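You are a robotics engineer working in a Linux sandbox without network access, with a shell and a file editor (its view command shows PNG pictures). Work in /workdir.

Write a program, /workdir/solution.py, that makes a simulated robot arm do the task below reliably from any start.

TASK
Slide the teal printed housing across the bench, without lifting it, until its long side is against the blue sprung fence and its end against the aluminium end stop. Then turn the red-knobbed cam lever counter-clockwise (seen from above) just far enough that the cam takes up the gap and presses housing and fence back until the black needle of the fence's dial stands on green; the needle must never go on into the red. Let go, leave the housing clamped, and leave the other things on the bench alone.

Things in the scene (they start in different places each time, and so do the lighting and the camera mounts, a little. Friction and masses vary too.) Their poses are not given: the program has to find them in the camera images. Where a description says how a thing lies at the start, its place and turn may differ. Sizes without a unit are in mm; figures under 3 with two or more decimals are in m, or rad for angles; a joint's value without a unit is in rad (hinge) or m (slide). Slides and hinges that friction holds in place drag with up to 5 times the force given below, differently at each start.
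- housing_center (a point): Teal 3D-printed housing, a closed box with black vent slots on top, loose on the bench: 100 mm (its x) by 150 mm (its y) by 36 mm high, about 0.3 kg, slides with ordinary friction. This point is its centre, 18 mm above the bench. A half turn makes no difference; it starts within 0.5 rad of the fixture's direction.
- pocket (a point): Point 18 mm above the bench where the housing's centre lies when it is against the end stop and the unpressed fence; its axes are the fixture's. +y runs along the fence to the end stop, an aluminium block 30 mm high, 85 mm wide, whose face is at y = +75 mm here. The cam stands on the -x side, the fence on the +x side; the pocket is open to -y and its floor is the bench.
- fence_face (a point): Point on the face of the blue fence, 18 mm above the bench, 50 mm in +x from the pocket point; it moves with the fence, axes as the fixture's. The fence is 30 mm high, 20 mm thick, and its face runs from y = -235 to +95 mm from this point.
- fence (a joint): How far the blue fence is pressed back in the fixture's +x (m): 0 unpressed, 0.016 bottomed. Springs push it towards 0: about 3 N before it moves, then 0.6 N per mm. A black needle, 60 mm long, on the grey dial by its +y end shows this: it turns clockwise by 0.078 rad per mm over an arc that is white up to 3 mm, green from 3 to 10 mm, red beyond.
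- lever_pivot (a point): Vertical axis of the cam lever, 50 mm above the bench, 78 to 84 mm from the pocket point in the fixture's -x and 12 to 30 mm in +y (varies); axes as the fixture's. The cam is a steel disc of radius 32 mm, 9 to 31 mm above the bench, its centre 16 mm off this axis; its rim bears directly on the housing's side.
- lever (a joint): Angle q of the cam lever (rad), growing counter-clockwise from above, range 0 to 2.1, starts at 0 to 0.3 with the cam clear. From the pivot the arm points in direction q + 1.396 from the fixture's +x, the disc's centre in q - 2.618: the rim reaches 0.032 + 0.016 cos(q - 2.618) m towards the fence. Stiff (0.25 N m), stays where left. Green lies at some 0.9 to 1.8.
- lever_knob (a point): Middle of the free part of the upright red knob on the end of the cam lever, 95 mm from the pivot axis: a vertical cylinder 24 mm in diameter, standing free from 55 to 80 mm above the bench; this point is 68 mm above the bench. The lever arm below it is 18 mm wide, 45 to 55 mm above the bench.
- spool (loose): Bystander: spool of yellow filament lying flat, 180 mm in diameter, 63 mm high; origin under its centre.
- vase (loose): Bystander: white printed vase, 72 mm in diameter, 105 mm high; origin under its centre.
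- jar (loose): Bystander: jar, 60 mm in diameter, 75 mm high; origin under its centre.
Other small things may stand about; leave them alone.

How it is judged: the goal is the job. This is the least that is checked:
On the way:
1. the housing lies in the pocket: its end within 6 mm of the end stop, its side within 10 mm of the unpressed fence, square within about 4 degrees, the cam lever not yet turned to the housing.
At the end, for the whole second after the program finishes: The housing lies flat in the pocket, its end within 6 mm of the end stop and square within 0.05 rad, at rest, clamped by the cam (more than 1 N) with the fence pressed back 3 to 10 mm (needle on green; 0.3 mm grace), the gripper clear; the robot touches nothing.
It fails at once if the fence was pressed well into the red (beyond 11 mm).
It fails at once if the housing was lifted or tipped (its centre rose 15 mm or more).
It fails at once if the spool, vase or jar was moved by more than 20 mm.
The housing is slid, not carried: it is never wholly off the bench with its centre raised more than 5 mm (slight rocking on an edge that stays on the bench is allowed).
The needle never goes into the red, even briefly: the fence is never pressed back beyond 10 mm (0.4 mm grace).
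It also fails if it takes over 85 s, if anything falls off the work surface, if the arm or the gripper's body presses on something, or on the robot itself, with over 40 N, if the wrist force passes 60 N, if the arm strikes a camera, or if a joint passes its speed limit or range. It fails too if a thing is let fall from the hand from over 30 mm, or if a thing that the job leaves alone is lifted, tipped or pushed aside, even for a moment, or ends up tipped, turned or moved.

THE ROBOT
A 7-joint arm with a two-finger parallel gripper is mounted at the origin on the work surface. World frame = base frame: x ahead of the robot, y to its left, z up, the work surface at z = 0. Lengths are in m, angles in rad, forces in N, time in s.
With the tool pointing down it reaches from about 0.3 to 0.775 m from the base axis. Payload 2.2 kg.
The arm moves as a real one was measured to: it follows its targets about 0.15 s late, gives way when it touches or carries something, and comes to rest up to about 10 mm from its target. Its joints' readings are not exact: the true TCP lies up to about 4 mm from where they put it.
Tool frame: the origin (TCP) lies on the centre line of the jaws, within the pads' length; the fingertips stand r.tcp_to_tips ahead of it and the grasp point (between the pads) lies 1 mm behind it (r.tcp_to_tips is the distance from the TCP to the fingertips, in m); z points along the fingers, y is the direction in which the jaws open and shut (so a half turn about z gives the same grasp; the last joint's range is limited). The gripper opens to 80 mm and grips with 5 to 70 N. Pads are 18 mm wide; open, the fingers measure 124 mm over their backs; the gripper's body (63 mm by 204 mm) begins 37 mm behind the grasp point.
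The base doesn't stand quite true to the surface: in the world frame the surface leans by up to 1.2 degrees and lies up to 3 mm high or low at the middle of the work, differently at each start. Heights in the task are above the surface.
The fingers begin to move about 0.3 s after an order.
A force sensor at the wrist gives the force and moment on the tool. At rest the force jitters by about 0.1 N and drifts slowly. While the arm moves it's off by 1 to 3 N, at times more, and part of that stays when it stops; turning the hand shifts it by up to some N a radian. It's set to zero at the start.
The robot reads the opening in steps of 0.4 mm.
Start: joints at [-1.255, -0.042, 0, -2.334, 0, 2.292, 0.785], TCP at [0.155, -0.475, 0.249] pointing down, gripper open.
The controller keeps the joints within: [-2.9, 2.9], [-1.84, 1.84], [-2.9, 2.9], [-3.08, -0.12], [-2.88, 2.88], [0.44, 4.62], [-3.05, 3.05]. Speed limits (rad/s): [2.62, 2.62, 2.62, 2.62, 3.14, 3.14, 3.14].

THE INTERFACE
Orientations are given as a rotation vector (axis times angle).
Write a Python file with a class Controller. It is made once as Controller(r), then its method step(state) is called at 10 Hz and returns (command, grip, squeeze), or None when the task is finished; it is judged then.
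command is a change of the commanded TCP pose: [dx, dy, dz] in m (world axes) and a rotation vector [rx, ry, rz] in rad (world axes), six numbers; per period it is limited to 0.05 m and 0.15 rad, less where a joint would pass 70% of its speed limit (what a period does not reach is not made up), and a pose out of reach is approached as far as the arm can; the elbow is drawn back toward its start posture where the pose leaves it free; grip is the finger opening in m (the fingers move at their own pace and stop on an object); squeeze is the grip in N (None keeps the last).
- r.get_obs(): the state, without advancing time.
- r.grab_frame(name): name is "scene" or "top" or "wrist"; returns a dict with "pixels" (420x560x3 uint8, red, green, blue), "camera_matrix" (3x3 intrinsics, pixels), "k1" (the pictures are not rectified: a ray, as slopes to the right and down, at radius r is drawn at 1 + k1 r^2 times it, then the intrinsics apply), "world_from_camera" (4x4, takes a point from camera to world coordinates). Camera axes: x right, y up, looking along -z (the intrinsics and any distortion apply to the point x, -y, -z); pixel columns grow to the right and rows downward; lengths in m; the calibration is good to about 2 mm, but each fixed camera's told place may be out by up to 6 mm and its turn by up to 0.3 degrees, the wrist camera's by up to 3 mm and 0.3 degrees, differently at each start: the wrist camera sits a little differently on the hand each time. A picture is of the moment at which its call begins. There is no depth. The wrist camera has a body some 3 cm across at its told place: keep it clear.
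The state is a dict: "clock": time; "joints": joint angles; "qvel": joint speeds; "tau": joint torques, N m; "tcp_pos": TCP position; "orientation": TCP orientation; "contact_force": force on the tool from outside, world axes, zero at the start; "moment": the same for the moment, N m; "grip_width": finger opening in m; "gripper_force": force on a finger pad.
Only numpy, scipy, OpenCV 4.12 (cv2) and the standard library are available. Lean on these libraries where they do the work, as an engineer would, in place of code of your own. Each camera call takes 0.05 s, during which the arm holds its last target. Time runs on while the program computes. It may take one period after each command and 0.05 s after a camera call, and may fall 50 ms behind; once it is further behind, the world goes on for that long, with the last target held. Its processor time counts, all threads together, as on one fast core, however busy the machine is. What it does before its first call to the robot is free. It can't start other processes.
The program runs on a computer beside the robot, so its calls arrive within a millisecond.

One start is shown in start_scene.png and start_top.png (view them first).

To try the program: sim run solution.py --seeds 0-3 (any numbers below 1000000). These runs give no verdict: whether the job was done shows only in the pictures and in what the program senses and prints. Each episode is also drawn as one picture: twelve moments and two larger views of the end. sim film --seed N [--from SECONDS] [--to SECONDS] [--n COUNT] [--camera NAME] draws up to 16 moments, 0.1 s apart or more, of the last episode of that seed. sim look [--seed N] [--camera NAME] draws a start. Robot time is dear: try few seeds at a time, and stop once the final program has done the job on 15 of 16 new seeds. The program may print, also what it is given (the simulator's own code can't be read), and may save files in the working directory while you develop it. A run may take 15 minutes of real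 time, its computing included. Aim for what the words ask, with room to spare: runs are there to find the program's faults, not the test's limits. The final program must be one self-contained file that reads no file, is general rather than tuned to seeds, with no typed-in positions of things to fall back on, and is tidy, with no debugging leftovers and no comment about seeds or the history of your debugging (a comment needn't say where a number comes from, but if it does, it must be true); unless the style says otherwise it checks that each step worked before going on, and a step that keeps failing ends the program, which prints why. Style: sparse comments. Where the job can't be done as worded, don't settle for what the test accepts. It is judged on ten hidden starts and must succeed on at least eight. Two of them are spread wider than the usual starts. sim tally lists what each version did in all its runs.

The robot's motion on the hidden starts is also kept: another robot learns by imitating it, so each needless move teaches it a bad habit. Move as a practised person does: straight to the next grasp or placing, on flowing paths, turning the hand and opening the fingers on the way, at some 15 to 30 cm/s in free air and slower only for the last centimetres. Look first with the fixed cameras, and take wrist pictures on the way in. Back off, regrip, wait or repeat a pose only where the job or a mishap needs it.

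View /workdir/start_scene.png

View /workdir/start_top.png

```bash
cd /workdir; ls -la; sim --help; sim run --help; sim look --help; sim film --help; python3 -V; nproc
```

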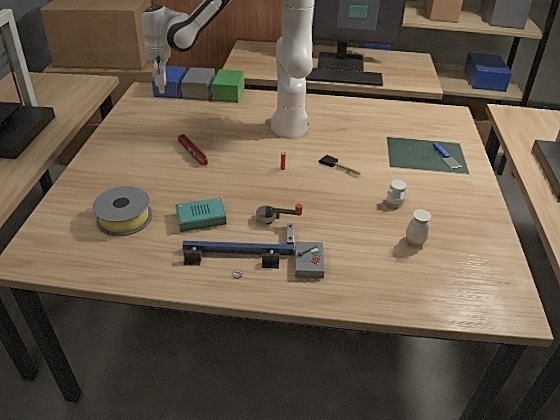

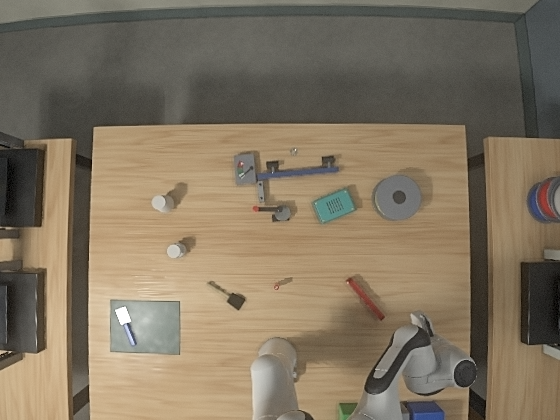

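```text
total 672
drwxr-xr-x  3 agent agent   4096 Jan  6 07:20 .
drwxr-xr-x 23 root  root    4096 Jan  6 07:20 ..
drwxr-xr-x  2 agent agent   4096 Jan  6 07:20 pics
-rw-r--r--  1 agent agent 365454 Jan  1  1970 start_scene.png
-rw-r--r--  1 agent agent 306469 Jan  1  1970 start_top.png
usage: sim [-h] {run,look,film,tally} ...

positional arguments:
  {run,look,film,tally}

options:
  -h, --help            show this help message and exit
usage: sim run [-h] [--seeds SEEDS] [--film] program

positional arguments:
  program

options:
  -h, --help     show this help message and exit
  --seeds SEEDS
  --film
usage: sim look [-h] [--seed SEED] [--camera CAMERA]

options:
  -h, --help       show this help message and exit
  --seed SEED
  --camera CAMERA
usage: sim film [-h] [--seed SEED] [--from START] [--to STOP] [--n N]
                [--camera CAMERA]

options:
  -h, --help       show this help message and exit
  --seed SEED
  --from START
  --to STOP
  --n N
  --camera CAMERA
Python 3.13.15
4
```

```bash
cd /workdir; mkdir -p data; cat > grab.py <<'E'
import numpy as np, pickle, os, time
class Controller:
    def __init__(s,r):
        s.r=r
    def step(s,st):
        r=s.r
        d={n:r.grab_frame(n) for n in ("scene","top","wrist")}
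        d['st']=st; d['tips']=r.tcp_to_tips
        k=len(os.listdir('/workdir/data'))
        pickle.dump(d,open(f'/workdir/data/s{k}.pkl','wb'))
        print(k,[a for a in dir(r) if a[0]!='_'])
        if k==0:
            print(st,r.tcp_to_tips)
            for n in ("scene","top","wrist"): print({a:b for a,b in d[n].items() if a!='pixels'})
        return None
E
sim run grab.py --seeds 0; sim look --seed 1; sim look --seed 1 --camera wrist; ls pics data; sim tally
```

```text
seed 0: ran (1.45 s)
  peaks (forces smoothed over 0.04 s; joint_speed as a share of its limit): {'wrist_N': 0.05, 'joint_speed': 0.0}
  printed:
    0 ['Unreachable', 'get_obs', 'grab_frame', 'tcp_to_tips']
    {'clock': 0.0, 'joints': array([-1.25510881e+00, -4.26324845e-02,  1.17330585e-04, -2.33731714e+00,
           -5.47754676e-08,  2.29222194e+00,  7.85416826e-01]), 'qvel': array([-0.00329276, -0.00104966, -0.00299814,  0.00040927,  0.0016105 ,
            0.00523297,  0.000624  ]), 'tau': array([ -0.08859476, -26.75000168,  -0.12470126,  21.4708076 ,
             0.47858171,   2.48138703,   0.04023587]), 'tcp_pos': array([ 0.15491254, -0.4741172 ,  0.24830056]), 'orientation': array([-2.54193359,  1.84366785,  0.00313472]), 'contact_force': array([0., 0., 0.]), 'moment': array([-0.00160423, -0.00103768, -0.00241302]), 'gripper_force': 0.0, 'grip_width': 0.080514} 0.008
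    {'camera_matrix': array([[498.91312531,   0.        , 271.60720511],
           [  0.        , 498.91312531, 201.69570441],
           [  0.        ,   0.        ,   1.        ]]), 'k1': -0.11314906322901429, 'world_from_camera': array([[-0.0955215 , -0.6370592 ,  0.76487334,  1.76149983],
           [ 0.99526791, -0.07487565,  0.06193085,  0.11422463],
           [ 0.01781677,  0.76716961,  0.64119681,  1.08629293],
           [ 0.        ,  0.        ,  0.        ,  1.        ]])}
    {'camera_matrix': array([[319.96567954,   0.        , 271.50792163],
           [  0.        , 319.96567954, 212.72803554],
           [  0.        ,   0.        ,   1.        ]]), 'k1': -0.07446106177784059, 'world_from_camera': array([[-0.00735826,  0.99788449, -0.06459407,  0.48187042],
           [-0.9999303 , -0.00793902, -0.00873879, -0.01287579],
           [-0.00923312,  0.06452527,  0.99787336,  1.31201061],
           [ 0.        ,  0.        ,  0.        ,  1.        ]])}
    {'camera_matrix': array([[313.1279066 ,   0.        , 280.1876214 ],
           [  0.        , 313.1279066 , 215.81924155],
           [  0.        ,   0.        ,   1.        ]]), 'k1': -0.04313821107624801, 'world_from_camera': array([[-9.50648001e-01,  2.89234855e-01,  1.12301274e-01,
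             1.66027766e-01],
           [-3.10271193e-01, -8.85719804e-01, -3.45300181e-01,
            -5.52668781e-01],
           [-4.05385259e-04, -3.63102777e-01,  9.31749005e-01,
             3.32713393e-01],
           [ 0.00000000e+00,  0.00000000e+00,  0.00000000e+00,
             1.00000000e+00]])}
1 run
picture: /workdir/pics/look_1.png
picture: /workdir/pics/look_2.png
data:
s0.pkl

pics:
look_1.png
look_2.png
version 1, grab.py: 1 runs, on seeds 0; peak wrist force 0 N, highest fall 0 mm, largest shift of a thing to be left alone 0 mm
The program as it stands hasn't run.
```

```bash
cd /workdir; sim run grab.py --seeds 1-7 | grep -v "^ "; for s in 8 9; do sim look --seed $s --camera top; done; python3 -c "
import cv2,pickle,numpy as np
print(cv2.imread('pics/look_1.png').shape,cv2.imread('pics/look_3.png').shape)
D=[pickle.load(open(f'data/s{k}.pkl','rb')) for k in range(8)]
for n in ('top','scene'):
  im=[d[n]['pixels'][:,:,::-1] for d in D]
  cv2.imwrite(f'm_{n}.png',np.vstack([np.hstack(im[0:3]),np.hstack(im[3:6]),np.hstack(im[6:8]+[D[0]['wrist']['pixels'][:,:,::-1]])]))
for d in D: print([d[n]['world_from_camera'][:3,3].round(3) for n in ('top','scene','wrist')],[d[n]['camera_matrix'][0,0].round() for n in ('top','scene','wrist')])
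"
```

View /workdir/m_top.png

View /workdir/m_scene.png

```text
seed 1: ran (1.45 s)
seed 2: ran (1.45 s)
seed 3: ran (1.45 s)
seed 4: ran (1.45 s)
seed 5: ran (1.45 s)
seed 6: ran (1.45 s)
seed 7: ran (1.45 s)
7 run
picture: /workdir/pics/look_3.png
picture: /workdir/pics/look_4.png
(420, 560, 3) (420, 560, 3)
[array([ 0.482, -0.013,  1.312]), array([1.761, 0.114, 1.086]), array([ 0.166, -0.553,  0.333])] [np.float64(320.0), np.float64(499.0), np.float64(313.0)]
[array([0.485, 0.013, 1.332]), array([1.781, 0.104, 1.026]), array([ 0.166, -0.553,  0.333])] [np.float64(320.0), np.float64(499.0), np.float64(313.0)]
[array([0.47 , 0.01 , 1.337]), array([1.776, 0.119, 1.073]), array([ 0.166, -0.553,  0.333])] [np.float64(320.0), np.float64(499.0), np.float64(313.0)]
[array([0.462, 0.005, 1.333]), array([1.758, 0.111, 1.092]), array([ 0.166, -0.553,  0.333])] [np.float64(320.0), np.float64(499.0), np.float64(313.0)]
[array([0.481, 0.004, 1.336]), array([1.789, 0.146, 1.058]), array([ 0.166, -0.553,  0.333])] [np.float64(320.0), np.float64(499.0), np.float64(313.0)]
[array([4.75e-01, 1.00e-03, 1.32e+00]), array([1.768, 0.095, 1.07 ]), array([ 0.166, -0.553,  0.333])] [np.float64(320.0), np.float64(499.0), np.float64(313.0)]
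[array([ 0.45 , -0.018,  1.314]), array([1.744, 0.094, 1.059]), array([ 0.166, -0.553,  0.333])] [np.float64(320.0), np.float64(499.0), np.float64(313.0)]
[array([ 0.521, -0.007,  1.326]), array([1.778, 0.115, 1.061]), array([ 0.166, -0.553,  0.333])] [np.float64(320.0), np.float64(499.0), np.float64(313.0)]
```

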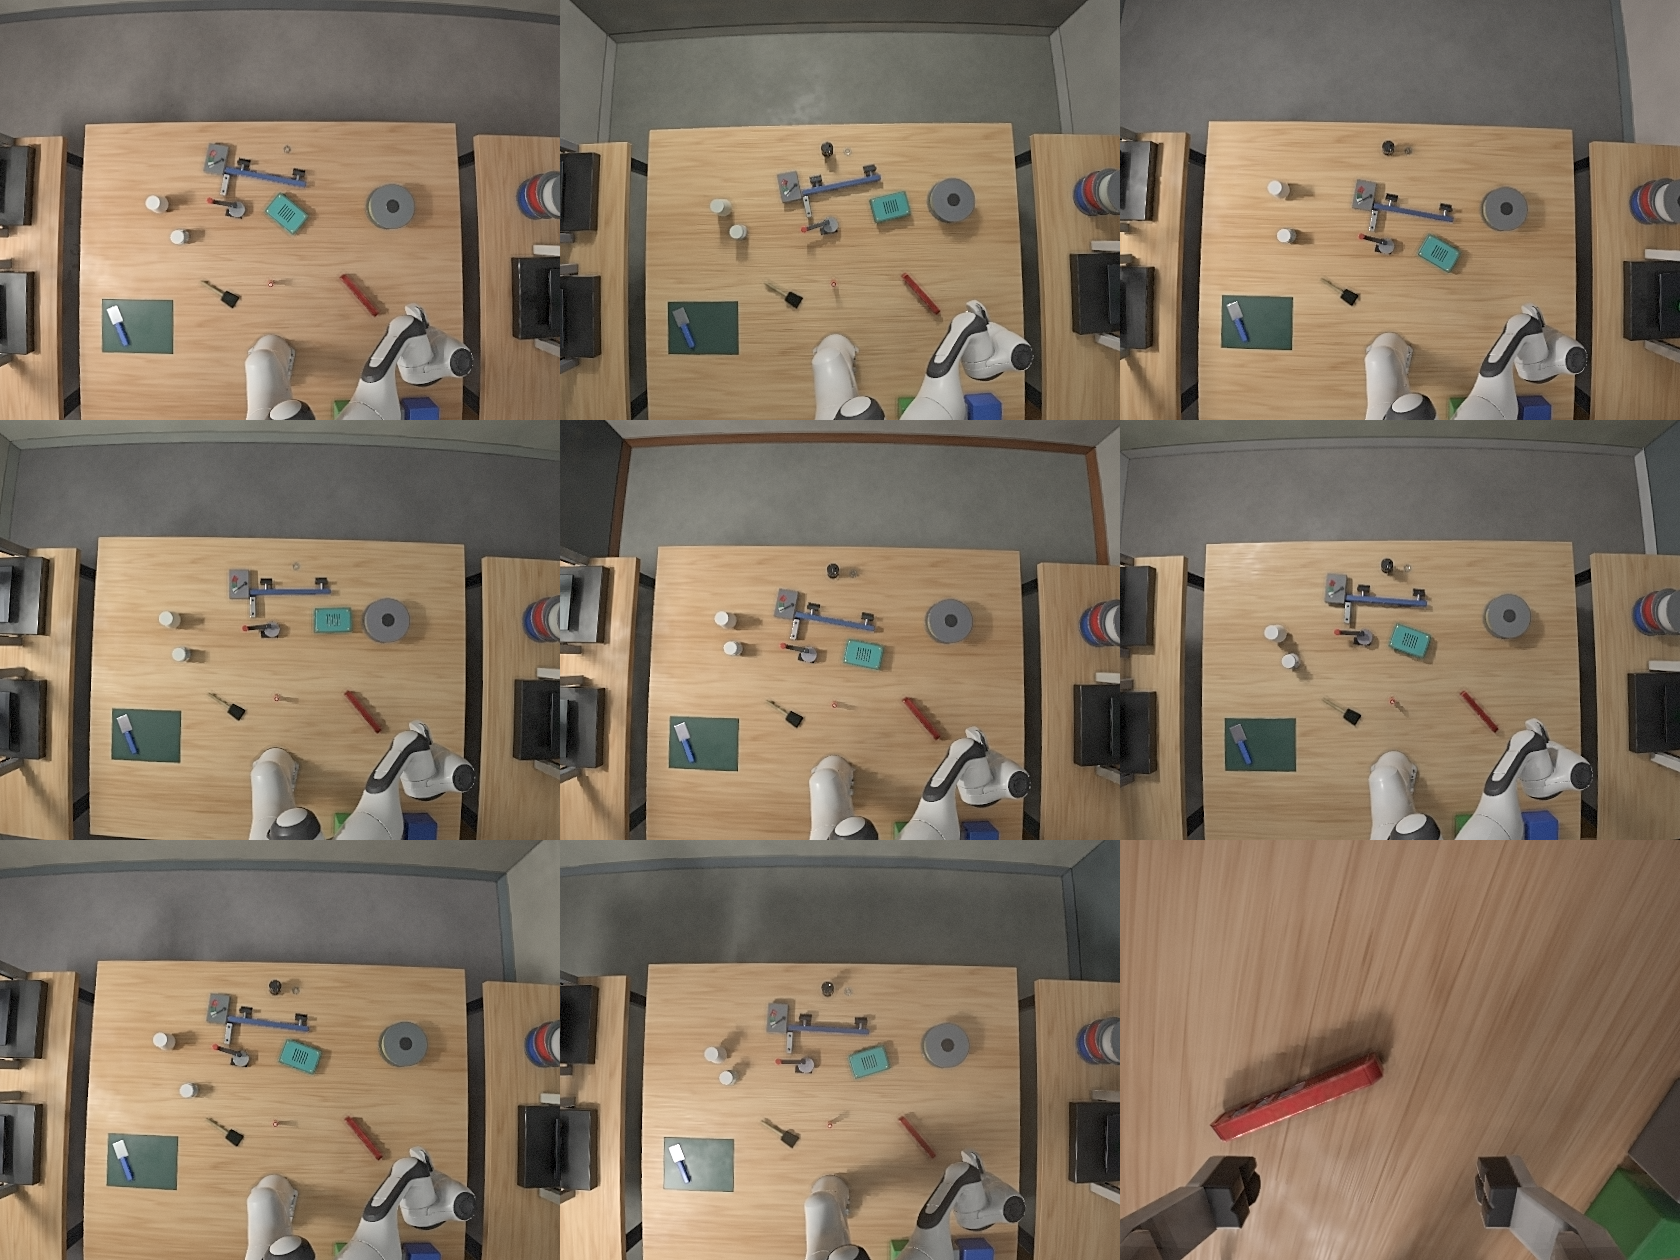

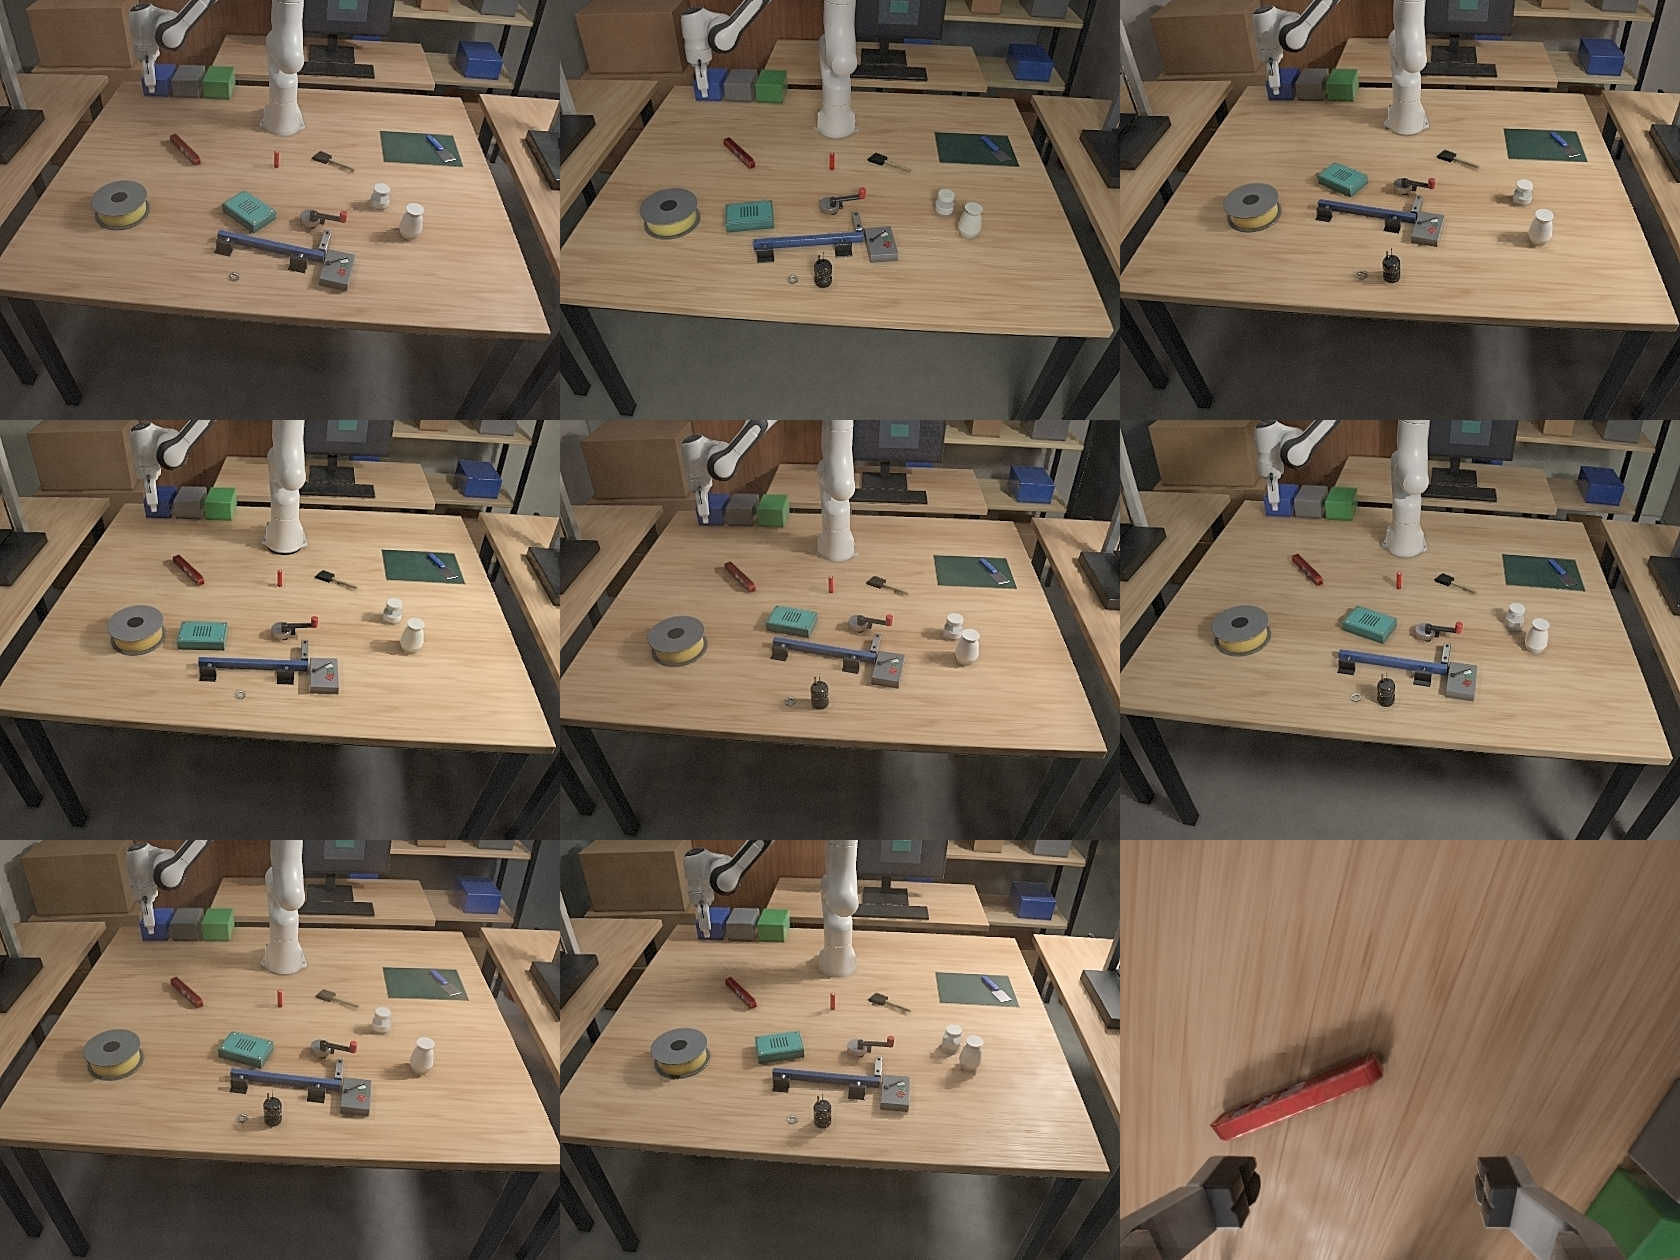

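```bash
cd /workdir; cat > u.py <<'E'
import cv2,pickle,numpy as np
def proj(f,P):
    T=f['world_from_camera'];K=f['camera_matrix']
    c=(P-T[:3,3])@T[:3,:3]
    x=c[...,0]/-c[...,2];y=c[...,1]/c[...,2]
    s=1+f['k1']*(x*x+y*y)
    return np.stack([K[0,0]*x*s+K[0,2],K[1,1]*y*s+K[1,2]],-1)
def ortho(f,z,x0=.35,x1=.85,y0=-.62,y1=.3,res=.001):
    X,Y=np.meshgrid(np.arange(x1,x0,-res),np.arange(y1,y0,-res),indexing='ij')
    uv=proj(f,np.stack([X,Y,0*X+z],-1)).astype(np.float32)
    return cv2.remap(f['pixels'],uv[...,0],uv[...,1],cv2.INTER_CUBIC)
E
python3 -c "
from u import *
D=[pickle.load(open(f'data/s{k}.pkl','rb')) for k in range(8)]
cv2.imwrite('m.png',np.vstack([np.hstack([ortho(D[k][n],.033) for n in ('top','scene')]) for k in (0,1,3)])[:,:,::-1])
from scipy.spatial.transform import Rotation as R
d=D[0];Rt=R.from_rotvec(d['st']['orientation']).as_matrix();T=d['wrist']['world_from_camera']
print(Rt, Rt.T@(T[:3,3]-d['st']['tcp_pos']), Rt.T@T[:3,:3])
"
```

View /workdir/m.png

```text
[[ 3.10561759e-01 -9.50552893e-01 -7.69664866e-04]
 [-9.50550014e-01 -3.10562713e-01  2.33935602e-03]
 [-2.46271084e-03  5.09042821e-06 -9.99996968e-01]] [ 0.07791128  0.01383001 -0.08460489] [[-3.05630214e-04  9.32640475e-01  3.60806945e-01]
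 [ 9.99999869e-01  1.36668583e-04  4.93802916e-04]
 [ 4.11229613e-04  3.60807048e-01 -9.32640394e-01]]
```

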